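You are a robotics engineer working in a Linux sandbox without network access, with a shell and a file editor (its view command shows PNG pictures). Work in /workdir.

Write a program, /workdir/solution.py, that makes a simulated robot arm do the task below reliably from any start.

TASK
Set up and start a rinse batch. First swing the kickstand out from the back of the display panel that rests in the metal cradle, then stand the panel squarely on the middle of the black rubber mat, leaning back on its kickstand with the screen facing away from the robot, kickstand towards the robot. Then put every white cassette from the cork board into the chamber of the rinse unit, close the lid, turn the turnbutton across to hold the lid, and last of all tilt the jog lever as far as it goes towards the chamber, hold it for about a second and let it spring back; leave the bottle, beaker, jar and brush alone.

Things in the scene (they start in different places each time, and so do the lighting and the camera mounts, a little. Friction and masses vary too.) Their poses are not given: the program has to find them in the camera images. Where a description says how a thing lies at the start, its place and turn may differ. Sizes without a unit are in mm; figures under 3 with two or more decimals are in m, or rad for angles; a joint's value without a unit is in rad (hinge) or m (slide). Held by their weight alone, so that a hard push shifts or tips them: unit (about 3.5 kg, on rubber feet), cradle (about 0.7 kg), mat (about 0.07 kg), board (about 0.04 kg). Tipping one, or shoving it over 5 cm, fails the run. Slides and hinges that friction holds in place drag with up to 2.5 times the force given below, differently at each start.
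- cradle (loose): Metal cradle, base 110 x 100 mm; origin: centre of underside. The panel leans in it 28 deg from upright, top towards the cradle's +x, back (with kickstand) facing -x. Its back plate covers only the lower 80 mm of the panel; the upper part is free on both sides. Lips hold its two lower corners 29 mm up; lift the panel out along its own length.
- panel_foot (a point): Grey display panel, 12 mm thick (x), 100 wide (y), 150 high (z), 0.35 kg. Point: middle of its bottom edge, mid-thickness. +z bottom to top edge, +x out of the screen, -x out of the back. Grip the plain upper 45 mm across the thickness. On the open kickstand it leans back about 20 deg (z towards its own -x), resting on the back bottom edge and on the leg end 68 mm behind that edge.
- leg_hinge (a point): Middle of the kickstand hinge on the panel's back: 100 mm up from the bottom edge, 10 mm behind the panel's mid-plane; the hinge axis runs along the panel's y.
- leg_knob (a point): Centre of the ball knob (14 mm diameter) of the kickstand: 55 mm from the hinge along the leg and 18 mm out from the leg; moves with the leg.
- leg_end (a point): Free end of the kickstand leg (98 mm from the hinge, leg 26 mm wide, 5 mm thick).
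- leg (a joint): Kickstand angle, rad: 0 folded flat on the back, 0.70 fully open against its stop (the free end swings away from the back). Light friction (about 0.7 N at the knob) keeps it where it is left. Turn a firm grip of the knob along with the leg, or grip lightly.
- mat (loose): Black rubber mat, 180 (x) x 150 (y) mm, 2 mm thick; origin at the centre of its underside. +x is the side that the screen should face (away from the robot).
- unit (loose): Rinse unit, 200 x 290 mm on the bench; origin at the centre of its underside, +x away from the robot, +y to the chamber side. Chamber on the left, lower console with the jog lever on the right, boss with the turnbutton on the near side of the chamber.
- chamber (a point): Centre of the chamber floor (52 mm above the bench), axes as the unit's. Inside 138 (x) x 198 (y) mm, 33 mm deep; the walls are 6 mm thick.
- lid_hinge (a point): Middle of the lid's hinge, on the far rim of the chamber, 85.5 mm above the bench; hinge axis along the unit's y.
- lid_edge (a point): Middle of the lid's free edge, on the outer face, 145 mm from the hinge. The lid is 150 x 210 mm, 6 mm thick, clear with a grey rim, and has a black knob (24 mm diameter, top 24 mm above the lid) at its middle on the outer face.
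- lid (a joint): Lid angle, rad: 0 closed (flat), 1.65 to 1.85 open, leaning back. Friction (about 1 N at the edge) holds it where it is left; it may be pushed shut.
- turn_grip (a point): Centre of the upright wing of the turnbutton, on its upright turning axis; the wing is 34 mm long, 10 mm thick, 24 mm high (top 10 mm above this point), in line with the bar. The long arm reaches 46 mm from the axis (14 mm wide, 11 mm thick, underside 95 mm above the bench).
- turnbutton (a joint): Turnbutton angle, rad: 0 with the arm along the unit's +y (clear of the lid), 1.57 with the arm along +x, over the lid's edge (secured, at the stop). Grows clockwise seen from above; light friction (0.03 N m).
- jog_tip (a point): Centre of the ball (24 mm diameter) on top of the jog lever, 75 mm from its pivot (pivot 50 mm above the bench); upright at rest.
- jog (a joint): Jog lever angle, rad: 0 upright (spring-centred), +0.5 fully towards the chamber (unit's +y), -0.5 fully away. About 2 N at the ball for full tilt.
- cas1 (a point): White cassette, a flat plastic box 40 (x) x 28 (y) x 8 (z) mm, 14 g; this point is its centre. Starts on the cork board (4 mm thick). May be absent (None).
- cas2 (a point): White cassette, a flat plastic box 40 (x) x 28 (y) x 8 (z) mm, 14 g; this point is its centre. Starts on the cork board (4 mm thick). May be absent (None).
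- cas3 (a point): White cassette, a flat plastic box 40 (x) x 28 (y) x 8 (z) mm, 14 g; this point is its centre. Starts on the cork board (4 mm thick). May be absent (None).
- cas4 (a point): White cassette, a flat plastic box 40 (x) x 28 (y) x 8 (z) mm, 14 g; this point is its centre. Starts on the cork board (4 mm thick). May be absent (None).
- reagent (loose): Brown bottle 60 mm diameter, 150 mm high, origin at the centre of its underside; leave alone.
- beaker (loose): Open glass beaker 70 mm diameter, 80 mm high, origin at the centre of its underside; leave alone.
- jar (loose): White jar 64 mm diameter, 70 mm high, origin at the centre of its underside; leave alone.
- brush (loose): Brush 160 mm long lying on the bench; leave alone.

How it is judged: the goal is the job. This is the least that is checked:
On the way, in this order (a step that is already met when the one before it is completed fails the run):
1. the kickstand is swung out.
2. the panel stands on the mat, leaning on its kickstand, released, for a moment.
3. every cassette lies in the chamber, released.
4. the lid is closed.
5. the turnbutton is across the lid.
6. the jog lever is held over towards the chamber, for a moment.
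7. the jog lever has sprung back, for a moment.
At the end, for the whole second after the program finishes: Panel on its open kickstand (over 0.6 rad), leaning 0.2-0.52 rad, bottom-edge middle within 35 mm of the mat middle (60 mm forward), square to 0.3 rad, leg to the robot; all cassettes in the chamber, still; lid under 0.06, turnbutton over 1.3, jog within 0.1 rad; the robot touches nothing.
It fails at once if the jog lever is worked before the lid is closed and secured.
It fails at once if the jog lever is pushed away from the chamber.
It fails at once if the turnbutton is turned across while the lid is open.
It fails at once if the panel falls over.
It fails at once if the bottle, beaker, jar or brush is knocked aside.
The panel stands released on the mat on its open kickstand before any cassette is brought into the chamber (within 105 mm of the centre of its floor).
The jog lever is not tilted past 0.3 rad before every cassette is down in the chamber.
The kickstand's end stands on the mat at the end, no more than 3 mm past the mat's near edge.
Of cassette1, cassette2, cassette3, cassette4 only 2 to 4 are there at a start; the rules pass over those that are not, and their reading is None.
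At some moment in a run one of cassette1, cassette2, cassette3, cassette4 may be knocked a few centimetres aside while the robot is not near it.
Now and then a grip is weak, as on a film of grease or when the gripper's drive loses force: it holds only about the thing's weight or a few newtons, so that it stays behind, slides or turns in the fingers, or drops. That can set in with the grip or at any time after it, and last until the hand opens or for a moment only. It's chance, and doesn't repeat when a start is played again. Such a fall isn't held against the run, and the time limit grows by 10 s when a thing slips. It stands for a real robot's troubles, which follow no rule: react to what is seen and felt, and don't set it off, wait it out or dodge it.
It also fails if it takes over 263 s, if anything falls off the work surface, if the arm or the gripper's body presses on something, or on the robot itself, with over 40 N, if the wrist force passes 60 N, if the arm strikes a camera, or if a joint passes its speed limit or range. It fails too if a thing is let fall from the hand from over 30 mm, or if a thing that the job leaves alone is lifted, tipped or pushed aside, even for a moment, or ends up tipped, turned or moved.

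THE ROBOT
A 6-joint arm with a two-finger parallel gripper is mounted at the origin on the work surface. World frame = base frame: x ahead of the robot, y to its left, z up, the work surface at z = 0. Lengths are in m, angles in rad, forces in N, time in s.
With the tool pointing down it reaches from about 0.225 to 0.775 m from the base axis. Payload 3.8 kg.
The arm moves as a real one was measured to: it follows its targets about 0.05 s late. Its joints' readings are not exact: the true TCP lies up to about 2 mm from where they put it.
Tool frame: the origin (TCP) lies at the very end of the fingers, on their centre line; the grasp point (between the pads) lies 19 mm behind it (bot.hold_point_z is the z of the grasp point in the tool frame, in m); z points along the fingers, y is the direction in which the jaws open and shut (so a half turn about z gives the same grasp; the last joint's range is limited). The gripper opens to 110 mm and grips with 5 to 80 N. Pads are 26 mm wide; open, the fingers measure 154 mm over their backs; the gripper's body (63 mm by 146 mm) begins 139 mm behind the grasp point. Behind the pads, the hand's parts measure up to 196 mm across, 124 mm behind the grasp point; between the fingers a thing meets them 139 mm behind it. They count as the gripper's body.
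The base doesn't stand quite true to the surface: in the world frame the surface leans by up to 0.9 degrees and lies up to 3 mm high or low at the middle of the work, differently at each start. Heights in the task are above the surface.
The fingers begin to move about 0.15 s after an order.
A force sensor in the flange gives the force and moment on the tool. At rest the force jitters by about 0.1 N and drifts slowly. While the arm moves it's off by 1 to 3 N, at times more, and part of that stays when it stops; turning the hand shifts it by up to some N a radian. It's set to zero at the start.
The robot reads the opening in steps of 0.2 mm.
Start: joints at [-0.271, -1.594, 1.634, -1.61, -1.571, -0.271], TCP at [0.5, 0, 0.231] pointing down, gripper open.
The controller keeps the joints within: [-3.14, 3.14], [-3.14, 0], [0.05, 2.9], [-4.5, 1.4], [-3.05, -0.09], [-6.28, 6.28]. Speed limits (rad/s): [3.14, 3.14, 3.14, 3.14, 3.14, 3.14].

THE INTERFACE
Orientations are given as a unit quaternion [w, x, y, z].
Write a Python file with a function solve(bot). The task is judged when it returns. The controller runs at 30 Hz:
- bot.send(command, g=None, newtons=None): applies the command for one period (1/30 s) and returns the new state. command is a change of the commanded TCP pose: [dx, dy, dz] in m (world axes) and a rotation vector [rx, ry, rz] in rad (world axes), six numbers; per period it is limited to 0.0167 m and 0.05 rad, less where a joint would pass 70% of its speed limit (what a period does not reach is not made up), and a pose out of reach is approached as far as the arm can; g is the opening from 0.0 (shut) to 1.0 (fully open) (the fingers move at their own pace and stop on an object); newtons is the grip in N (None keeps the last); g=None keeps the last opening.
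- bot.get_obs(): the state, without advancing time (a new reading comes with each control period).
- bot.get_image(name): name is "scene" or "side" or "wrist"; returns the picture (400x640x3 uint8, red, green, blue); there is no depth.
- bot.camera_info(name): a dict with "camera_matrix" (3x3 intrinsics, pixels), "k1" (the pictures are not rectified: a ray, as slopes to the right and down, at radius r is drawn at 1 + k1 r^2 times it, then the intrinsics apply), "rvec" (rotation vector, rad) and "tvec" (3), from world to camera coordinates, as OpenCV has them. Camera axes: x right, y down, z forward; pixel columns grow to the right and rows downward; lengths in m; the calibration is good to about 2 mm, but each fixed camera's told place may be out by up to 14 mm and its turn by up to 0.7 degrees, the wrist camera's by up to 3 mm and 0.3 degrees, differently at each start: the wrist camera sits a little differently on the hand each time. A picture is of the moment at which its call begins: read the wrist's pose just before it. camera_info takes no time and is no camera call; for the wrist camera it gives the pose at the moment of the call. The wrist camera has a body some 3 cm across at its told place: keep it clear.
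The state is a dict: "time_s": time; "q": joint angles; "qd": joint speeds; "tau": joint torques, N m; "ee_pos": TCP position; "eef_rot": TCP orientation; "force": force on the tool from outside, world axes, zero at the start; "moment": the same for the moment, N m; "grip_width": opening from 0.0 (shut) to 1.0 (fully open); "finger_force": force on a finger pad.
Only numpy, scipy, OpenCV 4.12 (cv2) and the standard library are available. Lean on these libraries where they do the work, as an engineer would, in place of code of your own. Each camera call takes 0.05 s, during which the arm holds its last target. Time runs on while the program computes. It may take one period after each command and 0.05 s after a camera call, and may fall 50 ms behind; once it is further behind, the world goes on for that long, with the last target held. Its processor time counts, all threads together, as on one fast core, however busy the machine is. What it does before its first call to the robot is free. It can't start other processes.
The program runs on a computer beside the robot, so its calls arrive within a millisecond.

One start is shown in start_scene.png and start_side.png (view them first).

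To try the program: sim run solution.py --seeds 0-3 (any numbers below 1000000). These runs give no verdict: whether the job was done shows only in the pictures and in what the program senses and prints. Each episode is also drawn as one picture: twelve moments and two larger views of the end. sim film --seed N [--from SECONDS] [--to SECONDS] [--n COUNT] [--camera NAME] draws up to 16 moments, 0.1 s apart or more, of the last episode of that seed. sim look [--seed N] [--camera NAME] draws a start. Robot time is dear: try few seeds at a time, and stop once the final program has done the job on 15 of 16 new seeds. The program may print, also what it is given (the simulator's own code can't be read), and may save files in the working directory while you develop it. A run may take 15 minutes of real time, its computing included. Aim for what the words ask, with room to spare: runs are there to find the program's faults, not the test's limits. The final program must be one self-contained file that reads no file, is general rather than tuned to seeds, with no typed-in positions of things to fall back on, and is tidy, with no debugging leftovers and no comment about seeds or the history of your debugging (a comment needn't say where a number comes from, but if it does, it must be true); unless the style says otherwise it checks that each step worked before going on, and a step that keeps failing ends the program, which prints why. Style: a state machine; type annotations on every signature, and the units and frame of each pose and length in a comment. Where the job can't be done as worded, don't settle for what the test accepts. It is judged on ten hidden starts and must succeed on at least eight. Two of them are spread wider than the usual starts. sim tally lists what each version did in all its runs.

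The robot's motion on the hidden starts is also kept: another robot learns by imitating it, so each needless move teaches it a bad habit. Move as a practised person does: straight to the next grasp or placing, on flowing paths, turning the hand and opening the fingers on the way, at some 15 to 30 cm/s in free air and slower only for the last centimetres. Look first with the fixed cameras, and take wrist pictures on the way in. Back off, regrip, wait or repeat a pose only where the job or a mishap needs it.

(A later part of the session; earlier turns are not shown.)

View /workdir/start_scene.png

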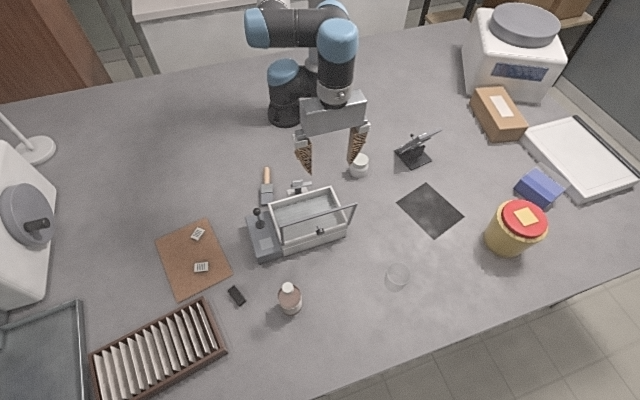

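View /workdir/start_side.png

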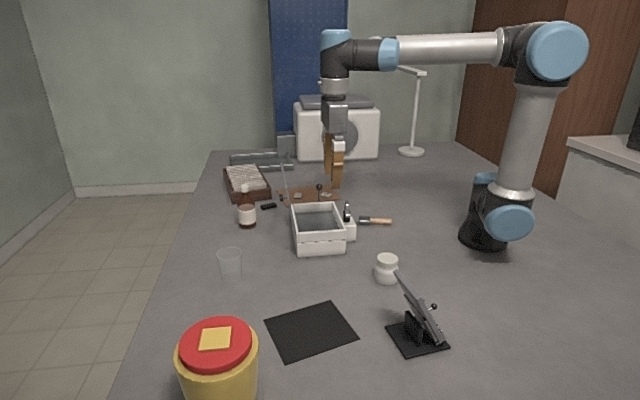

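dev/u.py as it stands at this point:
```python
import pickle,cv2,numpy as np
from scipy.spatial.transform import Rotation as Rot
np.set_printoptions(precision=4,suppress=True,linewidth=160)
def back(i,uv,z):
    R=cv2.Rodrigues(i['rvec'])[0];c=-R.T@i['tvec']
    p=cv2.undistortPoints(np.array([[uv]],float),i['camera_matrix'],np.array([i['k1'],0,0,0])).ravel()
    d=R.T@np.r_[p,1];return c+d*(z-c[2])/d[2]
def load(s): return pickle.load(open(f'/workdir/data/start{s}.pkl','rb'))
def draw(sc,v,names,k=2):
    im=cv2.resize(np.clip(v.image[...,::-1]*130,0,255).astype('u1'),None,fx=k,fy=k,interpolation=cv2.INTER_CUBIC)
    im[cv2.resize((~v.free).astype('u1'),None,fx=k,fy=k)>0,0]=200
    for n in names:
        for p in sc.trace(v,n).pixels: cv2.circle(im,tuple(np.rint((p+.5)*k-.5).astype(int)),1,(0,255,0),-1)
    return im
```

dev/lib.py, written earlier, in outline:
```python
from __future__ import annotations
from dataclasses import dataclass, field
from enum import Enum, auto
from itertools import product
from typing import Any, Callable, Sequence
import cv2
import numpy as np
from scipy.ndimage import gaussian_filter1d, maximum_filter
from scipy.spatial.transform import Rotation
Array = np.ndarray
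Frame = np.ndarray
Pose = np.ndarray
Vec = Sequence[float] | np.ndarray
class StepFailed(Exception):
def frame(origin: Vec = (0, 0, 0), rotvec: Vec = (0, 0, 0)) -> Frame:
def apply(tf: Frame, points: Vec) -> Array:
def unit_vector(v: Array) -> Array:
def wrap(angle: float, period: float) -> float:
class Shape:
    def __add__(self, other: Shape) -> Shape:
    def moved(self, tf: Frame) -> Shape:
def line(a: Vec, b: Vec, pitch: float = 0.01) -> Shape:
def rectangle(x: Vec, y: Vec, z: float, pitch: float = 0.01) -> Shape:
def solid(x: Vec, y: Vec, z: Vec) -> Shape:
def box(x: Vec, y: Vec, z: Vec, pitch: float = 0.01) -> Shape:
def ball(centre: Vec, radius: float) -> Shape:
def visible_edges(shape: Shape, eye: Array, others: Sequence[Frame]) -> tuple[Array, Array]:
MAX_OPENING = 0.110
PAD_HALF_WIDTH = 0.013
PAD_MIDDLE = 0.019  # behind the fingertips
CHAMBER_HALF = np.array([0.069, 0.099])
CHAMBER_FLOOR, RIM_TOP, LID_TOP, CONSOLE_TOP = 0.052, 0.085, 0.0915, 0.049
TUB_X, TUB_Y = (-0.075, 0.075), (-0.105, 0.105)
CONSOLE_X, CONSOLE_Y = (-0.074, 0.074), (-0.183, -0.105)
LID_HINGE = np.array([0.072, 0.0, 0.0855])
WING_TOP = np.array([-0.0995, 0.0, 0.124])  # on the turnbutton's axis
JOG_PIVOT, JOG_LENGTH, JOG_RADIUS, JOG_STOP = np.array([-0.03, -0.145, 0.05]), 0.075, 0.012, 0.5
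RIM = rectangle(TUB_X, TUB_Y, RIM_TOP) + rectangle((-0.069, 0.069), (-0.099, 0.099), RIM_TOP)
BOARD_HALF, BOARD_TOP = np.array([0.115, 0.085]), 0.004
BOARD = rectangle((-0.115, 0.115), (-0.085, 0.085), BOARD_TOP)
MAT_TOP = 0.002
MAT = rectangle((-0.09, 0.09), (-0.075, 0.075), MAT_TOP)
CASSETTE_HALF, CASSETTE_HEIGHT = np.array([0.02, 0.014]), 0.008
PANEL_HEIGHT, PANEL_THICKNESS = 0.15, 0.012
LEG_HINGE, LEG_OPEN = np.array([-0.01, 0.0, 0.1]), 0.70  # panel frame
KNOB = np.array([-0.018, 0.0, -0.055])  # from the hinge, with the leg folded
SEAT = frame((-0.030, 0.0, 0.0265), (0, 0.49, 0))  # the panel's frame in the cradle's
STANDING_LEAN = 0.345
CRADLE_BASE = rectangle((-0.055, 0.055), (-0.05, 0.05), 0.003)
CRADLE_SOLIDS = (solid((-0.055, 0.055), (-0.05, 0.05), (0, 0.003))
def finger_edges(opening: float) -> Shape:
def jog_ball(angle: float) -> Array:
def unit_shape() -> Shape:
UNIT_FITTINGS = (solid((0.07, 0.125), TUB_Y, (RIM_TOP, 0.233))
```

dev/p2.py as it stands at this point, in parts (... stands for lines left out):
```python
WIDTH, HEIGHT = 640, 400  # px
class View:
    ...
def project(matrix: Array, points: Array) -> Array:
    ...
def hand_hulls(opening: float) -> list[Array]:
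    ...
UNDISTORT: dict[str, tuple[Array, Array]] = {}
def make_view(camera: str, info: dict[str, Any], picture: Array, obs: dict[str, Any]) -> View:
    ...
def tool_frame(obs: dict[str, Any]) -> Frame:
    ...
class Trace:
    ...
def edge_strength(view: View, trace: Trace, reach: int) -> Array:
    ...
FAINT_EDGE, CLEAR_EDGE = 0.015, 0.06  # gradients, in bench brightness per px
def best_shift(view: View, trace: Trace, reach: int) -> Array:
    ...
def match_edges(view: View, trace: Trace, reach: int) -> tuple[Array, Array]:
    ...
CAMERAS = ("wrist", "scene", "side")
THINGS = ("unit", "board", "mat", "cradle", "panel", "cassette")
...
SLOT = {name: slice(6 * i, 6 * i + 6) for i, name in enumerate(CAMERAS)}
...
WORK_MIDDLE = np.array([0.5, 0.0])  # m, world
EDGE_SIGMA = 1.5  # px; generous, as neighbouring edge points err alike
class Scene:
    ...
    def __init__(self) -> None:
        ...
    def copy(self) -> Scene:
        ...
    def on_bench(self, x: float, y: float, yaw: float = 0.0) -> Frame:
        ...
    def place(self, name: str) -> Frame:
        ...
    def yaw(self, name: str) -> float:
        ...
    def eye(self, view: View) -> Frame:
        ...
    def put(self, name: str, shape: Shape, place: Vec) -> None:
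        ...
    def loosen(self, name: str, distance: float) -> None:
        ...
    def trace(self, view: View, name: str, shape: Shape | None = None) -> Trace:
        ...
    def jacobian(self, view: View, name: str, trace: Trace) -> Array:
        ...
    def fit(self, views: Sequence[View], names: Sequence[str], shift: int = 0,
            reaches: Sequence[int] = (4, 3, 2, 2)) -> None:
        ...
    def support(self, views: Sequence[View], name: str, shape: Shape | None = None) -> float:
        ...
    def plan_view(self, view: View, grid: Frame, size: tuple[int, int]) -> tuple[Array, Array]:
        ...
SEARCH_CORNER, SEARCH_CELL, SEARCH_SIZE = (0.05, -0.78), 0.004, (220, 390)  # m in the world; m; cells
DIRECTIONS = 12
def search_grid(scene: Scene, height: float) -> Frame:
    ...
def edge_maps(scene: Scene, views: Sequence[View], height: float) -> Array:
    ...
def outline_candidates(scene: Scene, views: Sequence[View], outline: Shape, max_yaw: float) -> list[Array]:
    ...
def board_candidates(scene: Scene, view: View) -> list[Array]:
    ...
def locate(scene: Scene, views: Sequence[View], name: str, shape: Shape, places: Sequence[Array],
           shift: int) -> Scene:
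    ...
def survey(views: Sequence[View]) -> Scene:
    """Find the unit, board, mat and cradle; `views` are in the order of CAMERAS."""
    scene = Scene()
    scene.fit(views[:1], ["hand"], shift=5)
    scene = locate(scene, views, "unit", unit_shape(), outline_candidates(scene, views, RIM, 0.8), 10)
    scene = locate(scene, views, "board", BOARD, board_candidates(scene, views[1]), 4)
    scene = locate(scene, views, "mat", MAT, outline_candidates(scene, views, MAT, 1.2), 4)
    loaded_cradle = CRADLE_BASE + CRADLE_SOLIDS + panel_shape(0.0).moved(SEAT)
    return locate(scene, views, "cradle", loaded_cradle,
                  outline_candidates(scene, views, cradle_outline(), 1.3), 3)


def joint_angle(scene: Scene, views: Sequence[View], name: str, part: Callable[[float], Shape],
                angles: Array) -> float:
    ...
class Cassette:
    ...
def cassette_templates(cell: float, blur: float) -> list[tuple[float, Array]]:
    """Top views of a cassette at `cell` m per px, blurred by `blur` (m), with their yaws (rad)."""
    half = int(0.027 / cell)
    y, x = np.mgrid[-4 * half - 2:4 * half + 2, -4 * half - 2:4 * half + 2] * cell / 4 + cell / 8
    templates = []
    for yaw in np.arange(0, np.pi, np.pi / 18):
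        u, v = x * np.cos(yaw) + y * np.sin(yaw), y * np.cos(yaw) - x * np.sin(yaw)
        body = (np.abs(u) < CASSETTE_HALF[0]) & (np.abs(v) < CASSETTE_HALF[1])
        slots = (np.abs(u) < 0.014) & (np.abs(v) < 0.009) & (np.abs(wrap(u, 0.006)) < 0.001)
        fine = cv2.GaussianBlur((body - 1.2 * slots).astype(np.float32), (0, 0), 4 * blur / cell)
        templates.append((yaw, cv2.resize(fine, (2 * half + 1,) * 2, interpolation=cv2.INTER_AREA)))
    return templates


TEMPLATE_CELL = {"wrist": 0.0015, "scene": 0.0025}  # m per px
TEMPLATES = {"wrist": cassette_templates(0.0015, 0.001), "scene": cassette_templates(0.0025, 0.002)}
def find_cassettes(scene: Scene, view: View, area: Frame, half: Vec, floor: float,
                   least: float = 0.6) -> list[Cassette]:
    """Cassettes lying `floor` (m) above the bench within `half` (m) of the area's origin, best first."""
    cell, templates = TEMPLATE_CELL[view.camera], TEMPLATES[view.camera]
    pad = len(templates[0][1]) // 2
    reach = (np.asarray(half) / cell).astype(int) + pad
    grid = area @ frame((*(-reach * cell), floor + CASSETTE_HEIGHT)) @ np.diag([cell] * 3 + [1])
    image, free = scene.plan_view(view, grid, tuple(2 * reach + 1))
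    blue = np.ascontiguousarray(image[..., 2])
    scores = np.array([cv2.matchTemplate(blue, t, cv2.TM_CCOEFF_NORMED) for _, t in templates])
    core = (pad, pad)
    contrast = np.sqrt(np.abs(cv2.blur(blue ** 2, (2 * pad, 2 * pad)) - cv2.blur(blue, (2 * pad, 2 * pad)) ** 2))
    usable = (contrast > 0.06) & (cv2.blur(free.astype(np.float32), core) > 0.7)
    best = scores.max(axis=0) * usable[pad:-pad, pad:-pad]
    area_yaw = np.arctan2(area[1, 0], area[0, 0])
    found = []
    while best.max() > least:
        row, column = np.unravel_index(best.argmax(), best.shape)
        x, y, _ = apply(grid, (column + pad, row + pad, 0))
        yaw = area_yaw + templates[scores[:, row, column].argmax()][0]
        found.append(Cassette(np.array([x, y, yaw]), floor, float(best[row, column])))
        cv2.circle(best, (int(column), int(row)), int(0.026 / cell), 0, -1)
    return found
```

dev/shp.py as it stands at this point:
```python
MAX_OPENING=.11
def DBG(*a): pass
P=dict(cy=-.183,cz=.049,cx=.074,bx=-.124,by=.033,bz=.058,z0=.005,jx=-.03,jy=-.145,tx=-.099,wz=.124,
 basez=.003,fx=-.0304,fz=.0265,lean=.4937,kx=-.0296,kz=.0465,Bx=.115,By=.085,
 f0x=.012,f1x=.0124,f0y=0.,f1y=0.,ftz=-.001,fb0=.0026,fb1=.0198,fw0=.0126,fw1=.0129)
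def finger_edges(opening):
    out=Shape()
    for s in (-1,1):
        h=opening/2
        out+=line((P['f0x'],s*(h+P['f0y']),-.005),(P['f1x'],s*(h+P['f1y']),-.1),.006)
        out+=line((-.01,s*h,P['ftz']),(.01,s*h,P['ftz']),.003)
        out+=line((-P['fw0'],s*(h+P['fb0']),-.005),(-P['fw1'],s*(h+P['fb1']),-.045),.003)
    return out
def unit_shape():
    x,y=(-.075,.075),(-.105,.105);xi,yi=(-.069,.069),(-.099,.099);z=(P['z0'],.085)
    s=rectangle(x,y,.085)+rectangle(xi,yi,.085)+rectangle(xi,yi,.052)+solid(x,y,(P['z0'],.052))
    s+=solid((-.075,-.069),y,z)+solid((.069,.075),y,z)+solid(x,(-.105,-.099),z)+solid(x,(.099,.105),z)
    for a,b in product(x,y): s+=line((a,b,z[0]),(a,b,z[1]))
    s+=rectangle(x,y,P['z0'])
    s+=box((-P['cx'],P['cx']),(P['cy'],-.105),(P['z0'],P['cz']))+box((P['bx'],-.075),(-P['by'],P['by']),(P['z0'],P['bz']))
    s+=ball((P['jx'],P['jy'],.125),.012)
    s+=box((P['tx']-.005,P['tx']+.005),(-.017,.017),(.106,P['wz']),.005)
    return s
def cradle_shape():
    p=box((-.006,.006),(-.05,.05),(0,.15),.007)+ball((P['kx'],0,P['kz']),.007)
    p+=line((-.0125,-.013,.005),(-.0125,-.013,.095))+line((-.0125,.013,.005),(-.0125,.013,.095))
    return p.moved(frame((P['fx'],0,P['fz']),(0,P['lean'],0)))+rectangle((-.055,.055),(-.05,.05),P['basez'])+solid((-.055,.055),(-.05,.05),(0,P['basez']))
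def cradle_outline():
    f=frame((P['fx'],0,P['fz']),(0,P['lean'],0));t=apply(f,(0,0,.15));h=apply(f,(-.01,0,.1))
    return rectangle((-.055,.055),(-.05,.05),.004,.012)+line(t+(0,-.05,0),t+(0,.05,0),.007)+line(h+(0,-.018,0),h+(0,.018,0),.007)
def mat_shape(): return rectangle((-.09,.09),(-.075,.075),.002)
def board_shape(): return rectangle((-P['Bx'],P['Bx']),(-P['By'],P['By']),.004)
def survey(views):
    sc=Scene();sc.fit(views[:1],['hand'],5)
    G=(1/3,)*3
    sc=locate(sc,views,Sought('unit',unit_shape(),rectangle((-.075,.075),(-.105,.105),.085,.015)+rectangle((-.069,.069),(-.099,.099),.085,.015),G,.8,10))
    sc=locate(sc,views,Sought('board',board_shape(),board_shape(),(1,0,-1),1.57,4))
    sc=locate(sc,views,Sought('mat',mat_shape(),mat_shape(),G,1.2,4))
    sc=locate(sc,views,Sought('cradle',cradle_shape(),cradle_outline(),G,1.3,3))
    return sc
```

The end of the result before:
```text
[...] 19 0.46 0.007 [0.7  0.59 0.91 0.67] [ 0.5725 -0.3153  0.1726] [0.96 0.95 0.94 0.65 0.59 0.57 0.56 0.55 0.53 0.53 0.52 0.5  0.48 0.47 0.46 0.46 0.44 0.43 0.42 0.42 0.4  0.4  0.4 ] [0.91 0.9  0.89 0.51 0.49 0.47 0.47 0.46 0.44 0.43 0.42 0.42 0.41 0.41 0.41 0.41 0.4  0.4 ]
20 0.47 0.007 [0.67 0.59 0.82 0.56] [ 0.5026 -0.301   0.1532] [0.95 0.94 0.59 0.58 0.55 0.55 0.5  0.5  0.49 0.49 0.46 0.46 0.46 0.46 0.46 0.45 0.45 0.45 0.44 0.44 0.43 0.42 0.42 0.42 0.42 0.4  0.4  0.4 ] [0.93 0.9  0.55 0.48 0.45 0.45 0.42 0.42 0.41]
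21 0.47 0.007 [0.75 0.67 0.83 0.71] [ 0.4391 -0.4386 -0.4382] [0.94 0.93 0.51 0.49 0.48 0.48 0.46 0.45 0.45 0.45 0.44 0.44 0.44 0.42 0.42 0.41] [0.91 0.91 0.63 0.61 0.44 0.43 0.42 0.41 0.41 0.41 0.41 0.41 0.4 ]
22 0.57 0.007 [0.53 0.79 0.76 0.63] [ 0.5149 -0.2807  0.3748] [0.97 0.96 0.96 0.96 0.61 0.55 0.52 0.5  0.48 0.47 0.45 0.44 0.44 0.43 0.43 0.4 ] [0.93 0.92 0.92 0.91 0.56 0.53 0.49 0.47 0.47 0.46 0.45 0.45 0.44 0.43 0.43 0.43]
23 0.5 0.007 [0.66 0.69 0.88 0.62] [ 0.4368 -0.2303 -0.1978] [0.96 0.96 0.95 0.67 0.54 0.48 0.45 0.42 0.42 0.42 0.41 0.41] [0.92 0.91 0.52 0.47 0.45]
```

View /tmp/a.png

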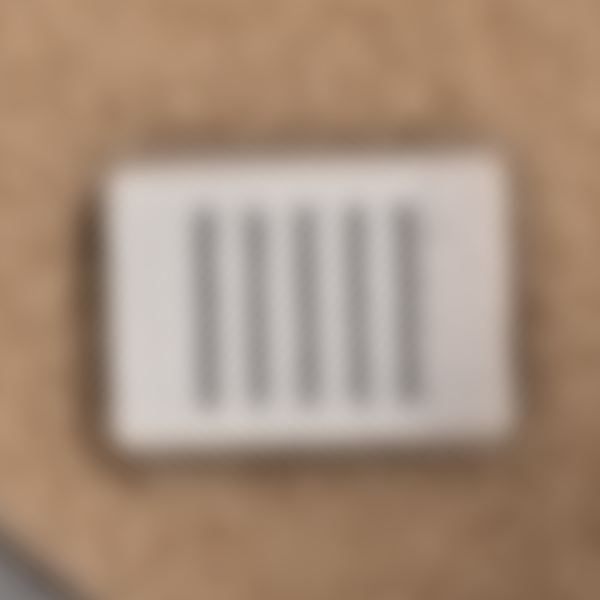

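```bash
cd /workdir/dev; python3 - <<'E'
s=open('p2.py').read()
s=s.replace("(np.abs(u) < 0.014) & (np.abs(v) < 0.009) & (np.abs(wrap(u, 0.006)) < 0.001)","(np.abs(u) < 0.012) & (np.abs(v) < 0.01) & (np.abs(wrap(u, 0.005)) < 0.001)").replace("1.2 * slots","1.0 * slots").replace("least: float = 0.6","least: float = 0.78")
s=s.replace('''    return locate(scene, views, "cradle", loaded_cradle,
                  outline_candidates(scene, views, cradle_outline(), 1.3), 3)
''','''    scene = locate(scene, views, "cradle", loaded_cradle,
                   outline_candidates(scene, views, cradle_outline(), 1.3), 3)
    scene.covariance = Scene().covariance  # the same pictures once more, with all things together
    scene.fit(views[:1], ["hand"])
    scene.fit(views, list(scene.shapes), shift=4)
    return scene
''')
open('p2.py','w').write(s)
E
cat > p3.py <<'E'

# ---------------------------------------------------------------- the arm

PERIOD = 1 / 30
DOWN = np.diag([-1.0, 1.0, -1.0])  # the tool's axes at zero yaw, pitch and roll
FAST, NEAR, CREEP = 0.28, 0.08, 0.015  # m/s: in free air, for the last centimetres, into contact
ACCELERATION = 0.8  # m/s^2
TURN_RADIUS = 0.22  # m of path that one rad of turning counts for
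JOINT_RATE = 1.6  # rad/s
FORCE_LIMIT = 30.0  # N
STRAIGHTEST_ELBOW = 0.3  # rad


def pose_of(tool: Frame) -> Pose:
    return np.concatenate([tool[:3, 3], Rotation.from_matrix(tool[:3, :3] @ DOWN).as_euler("ZYX")])


def rotations(poses: Array) -> Array:
    """The tool's axes in the world, for one pose or many."""
    return Rotation.from_euler("ZYX", poses[..., 3:]).as_matrix() @ DOWN


def frame_of(pose: Pose) -> Frame:
    tool = frame(pose[:3])
    tool[:3, :3] = rotations(pose)
    return tool


def pose_in(place: Frame, point: Vec, yaw: float = 0.0, pitch: float = 0.0) -> Pose:
    """Pose with the TCP at `point` (m), turned (rad) from pointing down, all in the frame `place`."""
    return pose_of(place @ frame_of(np.array([*point, yaw, pitch, 0.0])))


def shifted(pose: Pose, offset: Vec) -> Pose:
    """The pose moved by `offset` (m, world)."""
    return pose + np.concatenate([offset, np.zeros(3)])


def backed_off(pose: Pose, distance: float) -> Pose:
    """The pose drawn back by `distance` (m) along the fingers."""
    return shifted(pose, -distance * rotations(pose)[:, 2])


def arm_joints(poses: Array) -> Array:
    """Base, shoulder and elbow angles (rad) for poses, by the link lengths of a UR5e."""
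    upper, fore = 0.425, 0.3922
    fingers = rotations(poses)[:, :, 2]
    wrist = poses[:, :3] - 0.3408 * fingers
    radius = np.maximum(np.hypot(wrist[:, 0], wrist[:, 1]), 0.134)
    base = np.arctan2(wrist[:, 1], wrist[:, 0]) - np.arcsin(0.1333 / radius)
    sideways = np.column_stack([-np.sin(base), np.cos(base), np.zeros(len(base))])
    wrist = wrist + 0.0997 * unit_vector(np.cross(sideways, fingers))
    out, up = wrist[:, 0] * np.cos(base) + wrist[:, 1] * np.sin(base), wrist[:, 2] - 0.1625
    elbow = np.arccos(np.clip((out ** 2 + up ** 2 - upper ** 2 - fore ** 2) / (2 * upper * fore), -1, 1))
    shoulder = -np.arctan2(up, out) - np.arctan2(fore * np.sin(elbow), upper + fore * np.cos(elbow))
    return np.column_stack([base, shoulder, elbow])


def within_reach(pose: Pose) -> Pose:
    """The pose, with the wrist leant towards the base about the TCP if the arm needs that."""
    axis = unit_vector(np.array([pose[1], -pose[0], 0.0]))
    tool = frame_of(pose)
    while arm_joints(pose[None])[0, 2] < STRAIGHTEST_ELBOW and tool[2, 2] < -0.7:
        tool[:3, :3] = frame(rotvec=0.04 * axis)[:3, :3] @ tool[:3, :3]
        pose = pose_of(tool)
    return pose


def hand_points(opening: float) -> Array:
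    """Points over the fingers, the palm and the wrist camera; m, tool frame."""
    half = opening / 2
    finger = [(x, side * (half + y), z) for x in (-0.013, 0.013) for side in (-1, 1)
              for y, z in ((0.002, 0), (0.011, -0.02), (0.019, -0.045), (0.024, -0.07), (0.026, -0.095),
                           (0.043, -0.12), (0.043, -0.143))]
    palm = product((-0.032, 0.032), np.linspace(-0.075, 0.075, 5), (-0.158, -0.19, -0.23))
    return np.array([*finger, *palm, (-0.1, -0.005, -0.205), (-0.065, -0.005, -0.205)])


def clearance(poses: Array, points: Array, solids: Sequence[Frame]) -> float:
    """Least distance (m) from tool-frame points, over all the poses, to solids in the world."""
    cloud = (points @ rotations(poses).transpose(0, 2, 1) + poses[:, None, :3]).reshape(-1, 3)
    gaps = [np.maximum(np.abs(apply(np.linalg.inv(s), cloud)) - 1, 0) * np.linalg.norm(s[:3, :3], axis=0)
            for s in solids]
    return float(np.linalg.norm(gaps, axis=2).min())


@dataclass
class Way:
    """A waypoint, and how to travel to it."""
    pose: Pose
    speed: float = FAST  # m/s
    rounding: float = 0.06  # m before the waypoint at which the path may bend towards the next
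    opening: float | None = None  # m; ordered on setting out for this waypoint


def path_length(change: Array) -> Array:
    """Length (m) of pose changes, with turning counted in."""
    return np.linalg.norm(change * ([1.0] * 3 + [TURN_RADIUS] * 3), axis=-1)


def rounded_path(start: Pose, ways: Sequence[Way]) -> tuple[Array, Array]:
    """Closely spaced poses through the waypoints, and the waypoint each one is heading for."""
    corners = np.array([start, *(way.pose for way in ways)])
    lengths = np.maximum(path_length(np.diff(corners, axis=0)), 1e-6)
    room = lengths * np.array([0.95 if i in (0, len(ways) - 1) else 0.5 for i in range(len(ways))])
    poses, legs = [start[None]], [0]

    def add(a: Pose, control: Pose, b: Pose, first_leg: int, second_leg: int) -> None:
        length = path_length(control - a) + path_length(b - control)
        if length > 1e-5:
            u = np.linspace(0, 1, int(length / 0.002) + 3)[1:, None]
            poses.append((1 - u) ** 2 * a + 2 * u * (1 - u) * control + u ** 2 * b)
            legs.extend(np.where(u[:, 0] <= 0.5, first_leg, second_leg))

    here = start
    for i, way in enumerate(ways):
        cut = min(way.rounding, room[i], room[i + 1]) if i + 1 < len(ways) else 0.0
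        bend_start = way.pose + (corners[i] - way.pose) * cut / lengths[i]
        add(here, (here + bend_start) / 2, bend_start, i, i)
        here = way.pose + (corners[i + 2] - way.pose) * cut / lengths[i + 1] if cut else way.pose
        add(bend_start, way.pose, here, i, i + 1)
    return np.vstack(poses), np.array(legs)


def path_speeds(poses: Array, limits: Array, first: float, last: float, acceleration: float) -> Array:
    """Speed (m/s) at each pose, within `limits`, the joints' rates and the acceleration (m/s^2)."""
    along = np.concatenate([[0], np.cumsum(path_length(np.diff(poses, axis=0)))])
    heading = np.gradient(poses, along, axis=0)
    bend = path_length(np.gradient(heading, along, axis=0))
    base, shoulder, elbow = np.gradient(arm_joints(poses), along, axis=0).T
    rate = np.abs([base, shoulder, elbow, shoulder + elbow, base - heading[:, 3]]).max(axis=0)
    squared = np.minimum(np.minimum(limits, JOINT_RATE / (rate + 1e-6)) ** 2, 1.5 * acceleration / (bend + 1e-6))
    squared[0], squared[-1] = first ** 2, last ** 2
    gain = 2 * acceleration * along
    squared = np.minimum.accumulate(squared - gain) + gain
    squared = np.minimum.accumulate((squared + gain)[::-1])[::-1] - gain
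    return np.sqrt(np.maximum(squared, 1e-6))


class Arm:
    """Flowing motion, the gripper and the cameras."""

    def __init__(self, bot: Any) -> None:
        self.bot = bot
        self.obs: dict[str, Any] = bot.get_obs()
        self.pose: Pose = self.measured_pose()  # as commanded
        self.speed = 0.0  # m/s along the path
        self.opening, self.grip = MAX_OPENING, 20.0  # as commanded; m, N
        self.forces: list[Array] = [np.zeros(3)]  # the latest readings; N, world

    def measured_pose(self) -> Pose:
        return pose_of(tool_frame(self.obs))

    def width(self) -> float:
        """The jaws' measured opening, m."""
        return float(self.obs["grip_width"]) * MAX_OPENING

    def force(self, count: int = 1) -> Array:
        """Mean of the last `count` force readings; N, world."""
        return np.mean(self.forces[-count:], axis=0)

    def step(self, pose: Pose) -> None:
        """Command a pose for one period; fails on a large force that is still growing."""
        turn = Rotation.from_matrix(rotations(pose) @ rotations(self.pose).T).as_rotvec()
        self.obs = self.bot.send(np.concatenate([pose[:3] - self.pose[:3], turn]),
                                 g=self.opening / MAX_OPENING, newtons=self.grip)
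        self.pose = pose
        self.forces = [*self.forces[-9:], np.asarray(self.obs["force"])]

    def wait(self, seconds: float) -> None:
        self.speed = 0.0
        for _ in range(round(seconds / PERIOD)):
            self.step(self.pose)

    def glide(self, ways: Sequence[Way], end_speed: float = 0.0, until: Callable[[], bool] | None = None,
              acceleration: float = ACCELERATION) -> bool:
        """Travel through the waypoints, leaving at `end_speed` (m/s); True if `until` cut it short."""
        poses, legs = rounded_path(self.pose, ways)
        if len(poses) < 3:
            return False
        speeds = path_speeds(poses, np.array([way.speed for way in ways])[legs], self.speed, end_speed,
                             acceleration)
        spans = 2 * path_length(np.diff(poses, axis=0)) / (speeds[1:] + speeds[:-1])
        times = np.concatenate([[0], np.cumsum(spans)])
        limit = max(FORCE_LIMIT, np.linalg.norm(self.force()) + 5)
        for time in np.linspace(0, times[-1], int(np.ceil(times[-1] / PERIOD)) + 1)[1:]:
            ordered = [way.opening for way in ways[:legs[np.searchsorted(times, time)] + 1]]
            self.opening = next((w for w in ordered[::-1] if w is not None), self.opening)
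            self.step(np.array([np.interp(time, times, column) for column in poses.T]))
            self.speed = float(np.interp(time, times, speeds))
            if until and until():
                return True
            if np.linalg.norm(self.force()) > limit:
                self.yield_to_contact()
                raise StepFailed("the hand ran into something")
        return False

    def yield_to_contact(self) -> None:
        """Stop where the hand actually is, taking back the lead of the commanded pose."""
        self.speed = 0.0
        self.step(self.measured_pose())

    def feel(self, ways: Sequence[Way], direction: Vec, threshold: float) -> bool:
        """Travel until the force along `direction` (world) rises by `threshold` (N); True if it did."""
        recent: list[float] = []

        def touched() -> bool:
            recent.append(float(self.force() @ direction))
            return recent[-1] - np.median(recent[-15:]) > threshold

        recent.append(float(self.force(3) @ direction))
        contact = self.glide(ways, until=touched)
        if contact:
            self.yield_to_contact()
        return contact

    def close(self, newtons: float) -> float:
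        """Close the jaws until they stop; returns the opening, m."""
        self.opening, self.grip = 0.0, newtons
        self.wait(0.2)
        widths = [self.width()]
        while len(widths) < 45 and (len(widths) < 4 or widths[-3] - widths[-1] > 0.0003):
            self.wait(PERIOD)
            widths.append(self.width())
        return widths[-1]

    def release(self, opening: float) -> None:
        """Order an opening (m) and wait until the pads have let go."""
        clear = min(opening - 0.001, self.width() + 0.004)
        self.opening = opening
        for _ in range(30):
            self.wait(PERIOD)
            if self.width() > clear:
                return
        raise StepFailed("the jaws did not open")

    def look(self, camera: str) -> View:
        obs, info = self.bot.get_obs(), self.bot.camera_info(camera)
        return make_view(camera, info, self.bot.get_image(camera), obs)

E
cat > p4.py <<'E'

# ---------------------------------------------------------------- the job

UP = np.array([0.0, 0.0, 1.0])
KNOB_TILT = 0.42  # rad that the hand leans back from the panel to take the knob
PANEL_LIFT = 0.05  # m along the panel, which frees it from the lips
CARRY_HEIGHT = 0.115  # m of the panel's foot above the bench, over the cradle's back plate
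FOOT_ON_MAT = 0.02  # m ahead of the mat's middle, so that panel and kickstand straddle it
TRAVEL_HEIGHT = 0.165  # m of the TCP above the bench, over the jog lever and turnbutton
SLOTS = [(0.012, 0.04), (-0.036, 0.04), (0.012, -0.04), (-0.036, -0.04), (0.012, 0.0), (-0.036, 0.0)]  # unit


class State(Enum):
    SURVEY = auto()
    SWING_KICKSTAND = auto()
    TAKE_PANEL = auto()
    STAND_PANEL = auto()
    TAKE_CASSETTE = auto()
    LOAD_CASSETTE = auto()
    CLOSE_LID = auto()
    SECURE_LID = auto()
    JOG = auto()
    DONE = auto()


def panel_grip(side: int, slant: float) -> Frame:
    """The tool in the panel's frame: camera on `side` (+1 is +y), slanted (rad) in the panel's plane."""
    depth = PAD_MIDDLE * np.cos(slant) + PAD_HALF_WIDTH * abs(np.sin(slant))
    pads = frame((0, 0, 0.109 + depth), (slant, 0, 0))
    return pads @ frame_of(np.array([0, 0, -PAD_MIDDLE, side * np.pi / 2, 0, 0]))


class Job:
    """One method for each state; each returns the next state or raises StepFailed."""

    def __init__(self, bot: Any) -> None:
        self.arm = Arm(bot)
        self.scene = Scene()
        self.leg_angle = 0.0  # rad
        self.grip = np.eye(4)  # the tool in the panel's frame
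        self.exit: list[Way] = []  # the way clear of the last thing handled; the next move starts with it
        self.total = 0  # cassettes at the start
        self.loaded: list[Array] = []  # x, y (m, unit frame) of the cassettes in the chamber
        self.waiting: list[Cassette] = []
        self.held_width = 0.0  # m

    def go(self, ways: Sequence[Way], end_speed: float = 0.0) -> None:
        ways, self.exit = [*self.exit, *ways], []
        self.arm.glide(ways, end_speed)

    def obstacles(self) -> list[Frame]:
        """The unit's solids in the world."""
        shape = self.scene.shapes["unit"] + UNIT_FITTINGS
        return shape.moved(self.scene.place("unit")).solids

    def survey(self) -> State:
        views = [self.arm.look(camera) for camera in CAMERAS]
        self.scene = survey(views)
        self.total = len(self.cassettes_on_board(views[1]))
        if not self.total:
            raise StepFailed("no cassette was seen on the board")
        return State.SWING_KICKSTAND

    # ---- kickstand and panel

    def seat(self) -> Frame:
        """The panel's frame in the world while it rests in the cradle."""
        return self.scene.place("cradle") @ SEAT

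    def knob_pose(self, leg_angle: float) -> Pose:
        """The hand round the kickstand's knob at a leg angle (rad)."""
        knob = apply(SEAT @ leg_frame(leg_angle), KNOB)
        pose = pose_in(self.scene.place("cradle"), knob + (-0.002, 0, 0), pitch=-KNOB_TILT)
        return backed_off(pose, -0.006)

    def sight_panel(self, view: View, moved: float) -> None:
        """Refit the panel in the cradle, which may have `moved` (m)."""
        self.scene.shapes["cradle"] = CRADLE_SOLIDS + panel_shape(self.leg_angle).moved(SEAT)
        self.scene.loosen("cradle", moved)
        self.scene.fit([view], ["cradle"], shift=5)

    def sight_leg(self, view: View, angles: Array) -> None:
        def leg(angle: float) -> Shape:
            return LEG.moved(SEAT @ leg_frame(angle))
        self.leg_angle = joint_angle(self.scene, [view], "cradle", leg, angles)
        DBG("leg", self.leg_angle, self.scene.support([view], "cradle", leg(self.leg_angle)), self.scene.state[SLOT["cradle"]])

    def swing_kickstand(self) -> State:
        arm = self.arm
        knob = self.knob_pose(self.leg_angle)
        self.go([Way(backed_off(knob, 0.13), opening=0.036), Way(backed_off(knob, 0.055))], NEAR)
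        view = arm.look("wrist")
        self.sight_panel(view, 0.003)
        self.sight_leg(view, np.clip(self.leg_angle + np.arange(-0.12, 0.13, 0.03), 0, LEG_OPEN))
        knob = self.knob_pose(self.leg_angle)
        arm.glide([Way(backed_off(knob, 0.025), 0.12), Way(knob, NEAR)])
        width = arm.close(8.0)
        DBG("knob width", width, arm.force())
        if 0.010 < width < 0.017:
            arc = np.linspace(self.leg_angle, LEG_OPEN + 0.02, 7)[1:]
            arm.glide([Way(self.knob_pose(angle), 0.06) for angle in arc], until=lambda: arm.width() < 0.008)
        DBG("swung", arm.width(), arm.force())
        arm.release(0.04)
        arm.glide([Way(backed_off(arm.pose, 0.05))], NEAR)
        self.sight_leg(arm.look("wrist"), np.arange(0, LEG_OPEN + 0.1, 0.035))
        if self.leg_angle < 0.62:
            raise StepFailed(f"the kickstand is only {self.leg_angle:.2f} rad open")
        self.leg_angle = LEG_OPEN
        return State.TAKE_PANEL

    def panel_approach(self, grip: Frame) -> list[Way]:
        """From the knob's side to just over the panel's top edge."""
        over = pose_of(self.seat() @ frame((0, 0, 0.055)) @ grip)
        above = self.scene.place("cradle") @ frame((-0.005, 0, 0.225))
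        halfway = np.concatenate([above[:3, 3], 0.35 * self.arm.pose[3:] + 0.65 * over[3:]])
        return [Way(halfway, opening=0.044), Way(over)]

    def panel_route(self, grip: Frame) -> list[Way]:
        """From just out of the cradle's lips to just over the mat."""
        risen = self.scene.place("cradle") @ frame((-0.015, 0, CARRY_HEIGHT), (0, 0.2, 0))
        stand = self.stand()
        frames = [risen, frame(UP * (CARRY_HEIGHT - MAT_TOP)) @ stand, frame(UP * 0.045) @ stand]
        return [Way(pose_of(panel @ grip), 0.22, 0.045) for panel in frames]

    def stand(self) -> Frame:
        """The panel's frame in the world as it is set down: foot first, the kickstand just after."""
        return self.scene.place("mat") @ frame((FOOT_ON_MAT, 0, 0)) @ standing(STANDING_LEAN - 0.015)

    def choose_grip(self) -> Frame:
        """The least slanted grip whose whole path is in reach and clear of the unit."""
        obstacles, best_cost, best = self.obstacles(), np.inf, None
        for slant, side in product((0, -0.26, 0.26, -0.52, 0.52, -0.7, 0.7, -0.9, 0.9, -1.1, 1.1), (-1, 1)):
            grip = panel_grip(side, slant)
            ways = [*self.panel_approach(grip), *self.panel_route(grip), Way(pose_of(self.stand() @ grip))]
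            poses = np.array([way.pose for way in ways])
            poses = np.vstack([poses, (poses[1:] + poses[:-1]) / 2, pose_of(self.seat() @ grip)])
            elbow = arm_joints(poses)[:, 2]
            cost = abs(slant) + 0.1 * abs(poses[-1, 3]) + 20 * max(0.02, STRAIGHTEST_ELBOW - elbow.min())
            if cost < best_cost:
                cost += 100 * max(0.0, 0.025 - clearance(poses, hand_points(0.044), obstacles))
            if cost < best_cost and elbow.min() > 0.1:
                best_cost, best = cost, grip
                DBG("grip", side, slant, cost, elbow.min(), elbow.max())
            if best_cost < abs(slant) + 0.4:
                break
        if best is None:
            raise StepFailed("the panel is out of reach")
        return best

    def take_panel(self) -> State:
        arm = self.arm
        self.grip = self.choose_grip()
        self.go(self.panel_approach(self.grip), 0.05)
        self.sight_panel(arm.look("wrist"), 0.003)
        DBG("panel", self.scene.state[SLOT["cradle"]])
        arm.glide([Way(pose_of(self.seat() @ frame((0, 0, rise)) @ self.grip), 0.1) for rise in (0.04, 0)])
        width = arm.close(60.0)
        DBG("panel width", width, arm.force())
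        if abs(width - PANEL_THICKNESS) < 0.003:
            arm.glide([Way(pose_of(self.seat() @ frame((0, 0, PANEL_LIFT)) @ self.grip), 0.1)], 0.05)
            DBG("lifted", arm.width(), arm.force())
            arm.look("wrist")
            if abs(arm.width() - PANEL_THICKNESS) < 0.003:
                return State.STAND_PANEL
        arm.release(0.044)
        self.exit = [Way(pose_of(self.seat() @ frame((0, 0, 0.055)) @ self.grip), 0.15)]
        raise StepFailed("the panel was not held")

    def stand_panel(self) -> State:
        arm = self.arm
        arm.glide(self.panel_route(self.grip), NEAR)
        arm.look("wrist")
        down = pose_of(self.stand() @ self.grip)
        touched = arm.feel([Way(shifted(down, UP * 0.005), NEAR), Way(shifted(down, UP * -0.008), CREEP)], UP, 2.5)
        DBG("set down", touched, arm.pose[2] - down[2], arm.force())
        arm.release(0.036)
        rise = self.stand()[:3, 2]
        arm.glide([Way(shifted(arm.pose, rise * 0.06), 0.15)], 0.15)
        self.scene.shapes["cradle"] = CRADLE_SOLIDS
        foot = apply(self.scene.place("mat"), (FOOT_ON_MAT, 0, 0))
        self.scene.put("panel", panel_shape(LEG_OPEN).moved(standing(STANDING_LEAN)), (*foot[:2], self.scene.yaw("mat")))
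        views = [arm.look("wrist"), arm.look("scene")]
        self.scene.fit(views, ["panel"], shift=4)
        DBG("stands", [self.scene.support([v], "panel") for v in views], np.linalg.solve(self.scene.place("mat"), self.scene.place("panel"))[:2])
        self.waiting = self.cassettes_on_board(views[1])
        unit = self.scene.place("unit")
        above = shifted(arm.pose, rise * 0.04)
        self.exit = [Way(above, rounding=0.04), Way(pose_in(unit, (-0.06, 0.05, 0.21), yaw=0.5 * above[3]))]
        return State.TAKE_CASSETTE

    # ---- cassettes

    def cassettes_on_board(self, view: View) -> list[Cassette]:
        return find_cassettes(self.scene, view, self.scene.place("board"), BOARD_HALF + 0.06, BOARD_TOP)

    def cassette_grip(self, cassette: Cassette, others: Sequence[Cassette], yaw_now: float) -> tuple[Pose, float]:
        """The grip with room for the fingers and the least turning, and the width (m) it spans."""
        solids = self.obstacles()
        for other in others:
            block = solid((-0.02, 0.02), (-0.014, 0.014), (0, other.floor + CASSETTE_HEIGHT))
            solids += block.moved(self.scene.on_bench(*other.place)).solids
        place, options = self.scene.on_bench(*cassette.place), []
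        for quarter in range(4):
            pose = pose_in(place, (0, 0, cassette.floor + 0.002), quarter * np.pi / 2)
            width = 2 * CASSETTE_HALF[1 - quarter % 2]
            room = clearance(pose[None], hand_points(width + 0.018), solids)
            turning = abs(pose[3] - yaw_now) + abs(pose[3] - self.scene.yaw("unit"))
            options.append((turning + 0.5 * (quarter % 2) + 400 * max(0.0, 0.012 - room), pose, width))
        return min(options, key=lambda option: option[0])[1:]

    def over_console(self, pose: Pose) -> Way:
        """Where the way between the chamber and a pose crosses the console, in front of the lid."""
        unit = self.scene.place("unit")
        x, y, _ = apply(np.linalg.inv(unit), pose[:3])
        share = min(1.0, 0.145 / max(abs(y), 0.145))
        yaw = wrap(pose[3] - self.scene.yaw("unit"), 2 * np.pi) * share
        return Way(pose_in(unit, (min(x * share, 0.015), y * share, TRAVEL_HEIGHT), yaw))

    def take_cassette(self) -> State:
        arm, scene = self.arm, self.scene
        if not self.waiting:
            raise StepFailed("a cassette is missing")
        target = min(self.waiting, key=lambda c: np.linalg.norm(c.place[:2] - scene.place("unit")[:2, 3]))
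        others = [c for c in self.waiting if c is not target]
        pose, width = self.cassette_grip(target, others, scene.yaw("unit"))
        crossing = self.over_console(pose)
        crossing.opening = width + 0.018
        self.go([crossing, Way(backed_off(pose, 0.135)), Way(backed_off(pose, 0.065))], 0.1)
        view = arm.look("wrist")
        scene.loosen("board", 0.001)
        scene.fit([view], ["board"], reaches=(3, 2))
        seen = find_cassettes(scene, view, scene.on_bench(*target.place[:2]), (0.06, 0.06), target.floor)
        DBG("cassette", target, seen)
        if not seen:
            raise StepFailed("the cassette is not where it was seen")
        target = min(seen, key=lambda c: np.linalg.norm(c.place[:2] - target.place[:2]))
        scene.put("cassette", cassette_shape(target.floor), target.place)
        scene.fit([view], ["cassette"], reaches=(3, 2, 2))
        target.place = scene.state[SLOT["cassette"]].copy()
        pose, width = self.cassette_grip(target, [c for c in seen if c is not target], arm.pose[3])
        touched = arm.feel([Way(backed_off(pose, 0.03), 0.15, opening=width + 0.018),
                            Way(backed_off(pose, 0.004), 0.1), Way(pose, 0.03)], UP, 5.0)
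        self.held_width = arm.close(20.0)
        DBG("held", touched, self.held_width, width, arm.force(), scene.state[SLOT["bench"]])
        if abs(self.held_width - width) > 0.004:
            arm.release(width + 0.018)
            self.exit = [Way(backed_off(pose, 0.1))]
            raise StepFailed("the cassette was not held")
        return State.LOAD_CASSETTE

    def load_cassette(self) -> State:
        arm, scene = self.arm, self.scene
        unit = scene.place("unit")
        slot = SLOTS[len(self.loaded)]
        down = pose_in(unit, (*slot, CHAMBER_FLOOR + 0.003))
        ways = [Way(backed_off(arm.pose, 0.135)), self.over_console(arm.pose),
                Way(backed_off(down, TRAVEL_HEIGHT - CHAMBER_FLOOR - 0.01)), Way(backed_off(down, 0.03))]
        if arm.glide(ways, 0.12, until=lambda: arm.width() < self.held_width - 0.01):
            raise StepFailed("the cassette slipped")
        touched = arm.feel([Way(backed_off(down, 0.004), 0.12), Way(down, 0.03)], UP, 5.0)
        DBG("down", touched, arm.force())
        arm.release(self.held_width + 0.016)
        self.loaded.append(np.array(slot))
        arm.glide([Way(backed_off(arm.pose, 0.05))], 0.15)
        view = arm.look("wrist")
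        DBG("in chamber", [round(c.score, 2) for c in find_cassettes(scene, view, unit, CHAMBER_HALF - 0.012, CHAMBER_FLOOR, 0.4)])
        self.exit = [Way(backed_off(down, TRAVEL_HEIGHT - CHAMBER_FLOOR - 0.01))]
        if len(self.loaded) == self.total:
            return State.CLOSE_LID
        self.waiting = self.cassettes_on_board(arm.look("scene"))
        return State.TAKE_CASSETTE

    # ---- lid, turnbutton and jog lever

    def lid_pose(self, angle: float) -> Pose:
        """The shut fingertips on the lid's outer face, near its free edge, at a lid angle (rad)."""
        tip = apply(frame(LID_HINGE, (0, angle, 0)), (-0.125, 0, LID_TOP - LID_HINGE[2]))
        return pose_in(self.scene.place("unit"), tip, np.pi / 2)

    def close_lid(self) -> State:
        arm, unit = self.arm, self.scene.place("unit")
        behind = self.lid_pose(2.17)
        self.exit = []
        self.go([Way(pose_in(unit, (0.0, 0, 0.15), 0.15), opening=0.0),
                 Way(within_reach(pose_in(unit, (0.03, 0, 0.26), 1.1)), rounding=0.04),
                 Way(within_reach(shifted(behind, UP * 0.072)), rounding=0.03),
                 Way(within_reach(behind), 0.2, 0.012),
                 *(Way(self.lid_pose(angle), 0.1 if angle > 1.5 else 0.18) for angle in np.linspace(1.95, 0.2, 12))], NEAR)
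        closed = self.lid_pose(0.0)
        touched = arm.feel([Way(self.lid_pose(0.04), NEAR), Way(shifted(closed, UP * -0.006), CREEP)], UP, 5.0)
        gap = arm.pose[2] - closed[2]
        DBG("lid", touched, gap, arm.force())
        self.exit = [Way(shifted(closed, UP * 0.06), rounding=0.025)]
        if not touched or gap > 0.005:
            raise StepFailed("the lid did not come down on the rim")
        return State.SECURE_LID

    def wing_pose(self, angle: float) -> Pose:
        """The hand on the turnbutton's wing at a turnbutton angle (rad)."""
        return pose_in(self.scene.place("unit"), WING_TOP - UP * 0.014, np.pi / 2 - angle)

    def secure_lid(self) -> State:
        arm = self.arm
        start = 0.15
        wing = self.wing_pose(start)
        self.exit[0].opening = 0.03
        self.go([Way(backed_off(wing, 0.042), rounding=0.025), Way(backed_off(wing, 0.02)), Way(wing, NEAR)])
        width = arm.close(10.0)
        DBG("wing", width, arm.force())
        arm.glide([Way(self.wing_pose(np.pi / 2))])
        arm.wait(0.1)
        width = arm.width()
        DBG("turned", width, arm.force(), arm.obs["moment"])
        arm.release(0.04)
        self.exit = [Way(backed_off(arm.pose, 0.05), rounding=0.025)]
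        if abs(width - 0.01) > 0.003:
            raise StepFailed("the turnbutton did not follow the hand")
        return State.JOG

    def jog_pose(self, angle: float) -> Pose:
        """The open hand astride the jog lever, its outer pad against the ball at a tilt (rad)."""
        return pose_in(self.scene.place("unit"), jog_ball(angle) + (0, 0.025 - JOG_RADIUS, -0.008))

    def jog(self) -> State:
        arm = self.arm
        across = self.scene.place("unit")[:3, 1]
        beside = shifted(self.jog_pose(0.0), -0.01 * across)
        self.go([Way(backed_off(beside, 0.045), rounding=0.03, opening=0.05), Way(beside, 0.12, 0.006),
                 *(Way(self.jog_pose(angle), NEAR) for angle in (0.0, 0.2, 0.38))], 0.04)
        touched = arm.feel([Way(self.jog_pose(JOG_STOP - 0.06), 0.04), Way(self.jog_pose(JOG_STOP + 0.09), CREEP)], -across, 4.0)
        DBG("jog", touched, (arm.pose - self.jog_pose(JOG_STOP))[:3] @ across, arm.force())
        arm.wait(1.0)
        DBG("held", arm.force())
        arm.glide([*(Way(self.jog_pose(angle), 0.1) for angle in (0.3, 0.1)), Way(beside, 0.1, 0.006),
                   Way(backed_off(beside, 0.06))])
        view = arm.look("wrist")
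        angle = joint_angle(self.scene, [view], "unit", lambda a: ball(jog_ball(a), JOG_RADIUS), np.arange(-0.5, 0.51, 0.05))
        DBG("jog back", angle)
        return State.DONE


MAX_FAILURES = 1


def solve(bot: Any) -> None:
    job = Job(bot)
    state, failures = State.SURVEY, 0
    while state is not State.DONE:
        try:
            DBG(state.name)
            state = getattr(job, state.name.lower())()
        except StepFailed as failure:
            failures += 1
            print(f"{state.name}: {failure}")
            if failures >= MAX_FAILURES:
                return
E
cat > wrap.py <<'E'

_L={'obs':[],'img':[],'ev':[],'job':[]};_B=[None]
def DBG(*a):
    if _B[0] is None: return
    t=_B[0].get_obs()['time_s'];_L['ev'].append((t,a[0]))
    np.set_printoptions(precision=4,suppress=True,linewidth=200)
    print(f'{t:.1f}',*[round(float(x),4) if isinstance(x,float) else str(x).replace('\n','') for x in a])
_solve=solve
class _Bot:
    def __init__(s,b): s.b=b;s.hold_point_z=b.hold_point_z
    def get_obs(s): return s.b.get_obs()
    def camera_info(s,n): return s.b.camera_info(n)
    def get_image(s,n):
        o,i=s.b.get_obs(),s.b.camera_info(n);im=s.b.get_image(n)
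        sc=_L['job'][0].scene
        _L['img'].append((n,i,im,o,sc.state.copy(),sc.covariance.copy()));return im
    def send(s,c,g=None,newtons=None):
        o=s.b.send(c,g=g,newtons=newtons);_L['obs'].append((np.array(c),g,o));return o
_init=Job.__init__
def _i(s,b): _init(s,b);_L['job'].append(s)
Job.__init__=_i
def solve(bot):
    import pickle,traceback
    _B[0]=bot;k=int(abs(bot.camera_info('scene')['tvec'][0])*1e8)
    b=_Bot(bot)
    try: _solve(b)
    except Exception: print(traceback.format_exc())
    finally:
        try:
            for n in CAMERAS: b.get_image(n)
        except Exception: pass
        print('KEY',k);_L['job']=None;pickle.dump(_L,open(f'/workdir/data/r_{k}.pkl','wb'))
E
cat > go.sh <<'E'
cd /workdir/dev; cat p1.py p1b.py p2.py p3.py p4.py > lib.py; cat lib.py $2 wrap.py > run.py; echo "
def DBG(*a): pass" >> lib.py
cd ..; sim run dev/run.py --seeds $1 > /tmp/o.txt; grep -v "KEY" /tmp/o.txt
python3 - <<'X'
import re,os
for b in re.split(r'(?m)^(?=seed \d+:)',open('/tmp/o.txt').read()):
    m=re.match(r'seed (\d+):.*?KEY (\d+)',b,re.S)
    if m and os.path.exists(f'data/r_{m[2]}.pkl'): os.rename(f'data/r_{m[2]}.pkl',f'data/run{m[1]}.pkl')
X
E
cat p1.py p1b.py p2.py p3.py p4.py > lib.py;echo "def DBG(*a): pass" >> lib.py
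cat > t3.py <<'E'
from u import *
import lib,time
from lib import *
class Bot:
    def __init__(s,d): s.d=d
    def get_obs(s): return s.d['obs']
    def camera_info(s,n): return s.d[n][0]
    def get_image(s,n): return s.d[n][1]
for s in range(24):
    j=Job(Bot(load(s)));j.survey();L=[];lib.DBG=lambda *a:L.append(a)
    j.arm.pose=backed_off(j.knob_pose(.7),.05);t=time.process_time()
    try: j.choose_grip()
    except StepFailed as e: L.append((0,0))
    print(s,j.total,j.scene.state[30:33],np.round(L[-1][1:],2),round(time.process_time()-t,3),arm_joints(j.arm.pose[None]),np.round([j.scene.support([j.arm.look(c) for c in CAMERAS],n) for n in j.scene.shapes],2))
E
OMP_NUM_THREADS=1 python3 t3.py
```

```text
0 4 [0.5168 0.3557 0.3848] [-1.    0.26  0.79  0.36  1.76] 0.028 [[ 0.3806 -1.685   2.0827]] [0.72 0.57 0.93 0.64]
1 2 [0.5211 0.2483 0.4991] [-1.    0.    0.51  0.65  1.76] 0.008 [[ 0.0458 -1.8353  2.2012]] [0.71 0.89 0.95 0.57]
2 3 [ 0.5602  0.1712 -0.4345] [1.   0.   0.51 0.88 2.35] 0.009 [[ 0.3034 -1.6391  2.0347]] [0.75 0.77 0.95 0.66]
3 2 [ 0.688   0.1299 -0.0043] [1.   0.9  2.82 0.29 2.17] 0.064 [[-0.0031 -1.5015  1.9315]] [0.73 0.58 0.94 0.64]
4 2 [0.5104 0.2074 0.3899] [-1.    0.    0.52  0.8   1.89] 0.007 [[-0.0128 -1.9102  2.2501]] [0.64 0.66 0.95 0.62]
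5 4 [ 0.4759  0.2886 -0.2397] [1.   0.   0.53 1.03 1.76] 0.009 [[ 0.5654 -1.6889  2.0647]] [0.76 0.88 0.95 0.61]
6 3 [ 0.4636  0.3025 -0.0307] [1.   0.   0.55 0.93 1.72] 0.008 [[ 0.529  -1.7568  2.1279]] [0.61 0.6  0.91 0.68]
7 4 [0.559  0.2836 0.7002] [-1.    0.    0.73  0.27  2.31] 0.016 [[ 0.0343 -1.699   2.0909]] [0.67 0.65 0.96 0.63]
8 4 [0.3946 0.3102 0.4451] [-1.    0.    0.51  1.07  1.88] 0.008 [[ 0.3655 -2.0398  2.3412]] [0.68 0.61 0.94 0.66]
9 2 [ 0.4032  0.273  -0.0443] [1.   0.   0.55 1.22 1.76] 0.008 [[ 0.5677 -1.9175  2.2486]] [0.71 0.9  0.95 0.63]
10 4 [0.6616 0.21   0.2358] [0] 0.065 [[ 0.0545 -1.5205  1.9402]] [0.71 0.75 0.95 0.59]
11 2 [ 0.3758  0.3825 -0.2356] [1.   0.   0.53 1.26 2.21] 0.008 [[ 0.9043 -1.6073  1.9831]] [0.65 0.75 0.91 0.63]
12 3 [0.5568 0.3444 0.4619] [1.   0.7  1.27 0.29 2.52] 0.044 [[ 0.304  -1.624   2.0528]] [0.67 0.73 0.95 0.66]
13 2 [ 0.6772  0.1669 -0.3111] [1.   0.52 1.02 0.6  2.02] 0.031 [[ 0.1946 -1.4178  1.8135]] [0.7  0.54 0.95 0.68]
14 4 [0.5321 0.4693 0.0909] [1.   0.52 1.06 0.71 2.01] 0.032 [[ 0.7083 -1.3753  1.7707]] [0.68 0.75 0.91 0.61]
15 2 [0.4171 0.4731 0.2159] [-1.    0.    0.54  0.54  2.13] 0.011 [[ 0.8198 -1.5717  1.9752]] [0.69 0.67 0.93 0.6 ]
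16 3 [ 0.6723  0.1436 -0.1297] [1.   0.7  1.21 0.54 2.18] 0.04 [[ 0.0882 -1.4979  1.9173]] [0.7  0.58 0.96 0.64]
17 3 [ 0.416   0.2971 -0.0948] [1.   0.   0.55 1.18 1.76] 0.008 [[ 0.6213 -1.835   2.1895]] [0.75 0.78 0.91 0.63]
18 4 [0.4702 0.3635 0.3804] [-1.    0.    0.52  0.65  2.23] 0.007 [[ 0.4711 -1.7671  2.185 ]] [0.61 0.55 0.63 0.6 ]
19 3 [0.4572 0.4765 0.0558] [-1.    0.    0.55  0.37  2.14] 0.007 [[ 0.8273 -1.4517  1.8414]] [0.7  0.61 0.92 0.68]
20 2 [0.4666 0.321  0.1146] [-1.    0.    0.55  0.86  1.73] 0.007 [[ 0.519  -1.7627  2.1695]] [0.66 0.59 0.85 0.57]
21 2 [0.3985 0.4142 0.3068] [-1.    0.    0.53  0.76  1.87] 0.007 [[ 0.7181 -1.7258  2.1207]] [0.75 0.66 0.91 0.71]
22 4 [0.4246 0.3716 0.0501] [-1.    0.    0.55  0.92  1.71] 0.007 [[ 0.7013 -1.7004  2.0902]] [0.65 0.84 0.89 0.63]
23 3 [0.5101 0.2824 0.1892] [-1.    0.    0.54  0.69  2.05] 0.007 [[ 0.3315 -1.7756  2.1781]] [0.66 0.72 0.92 0.62]
```

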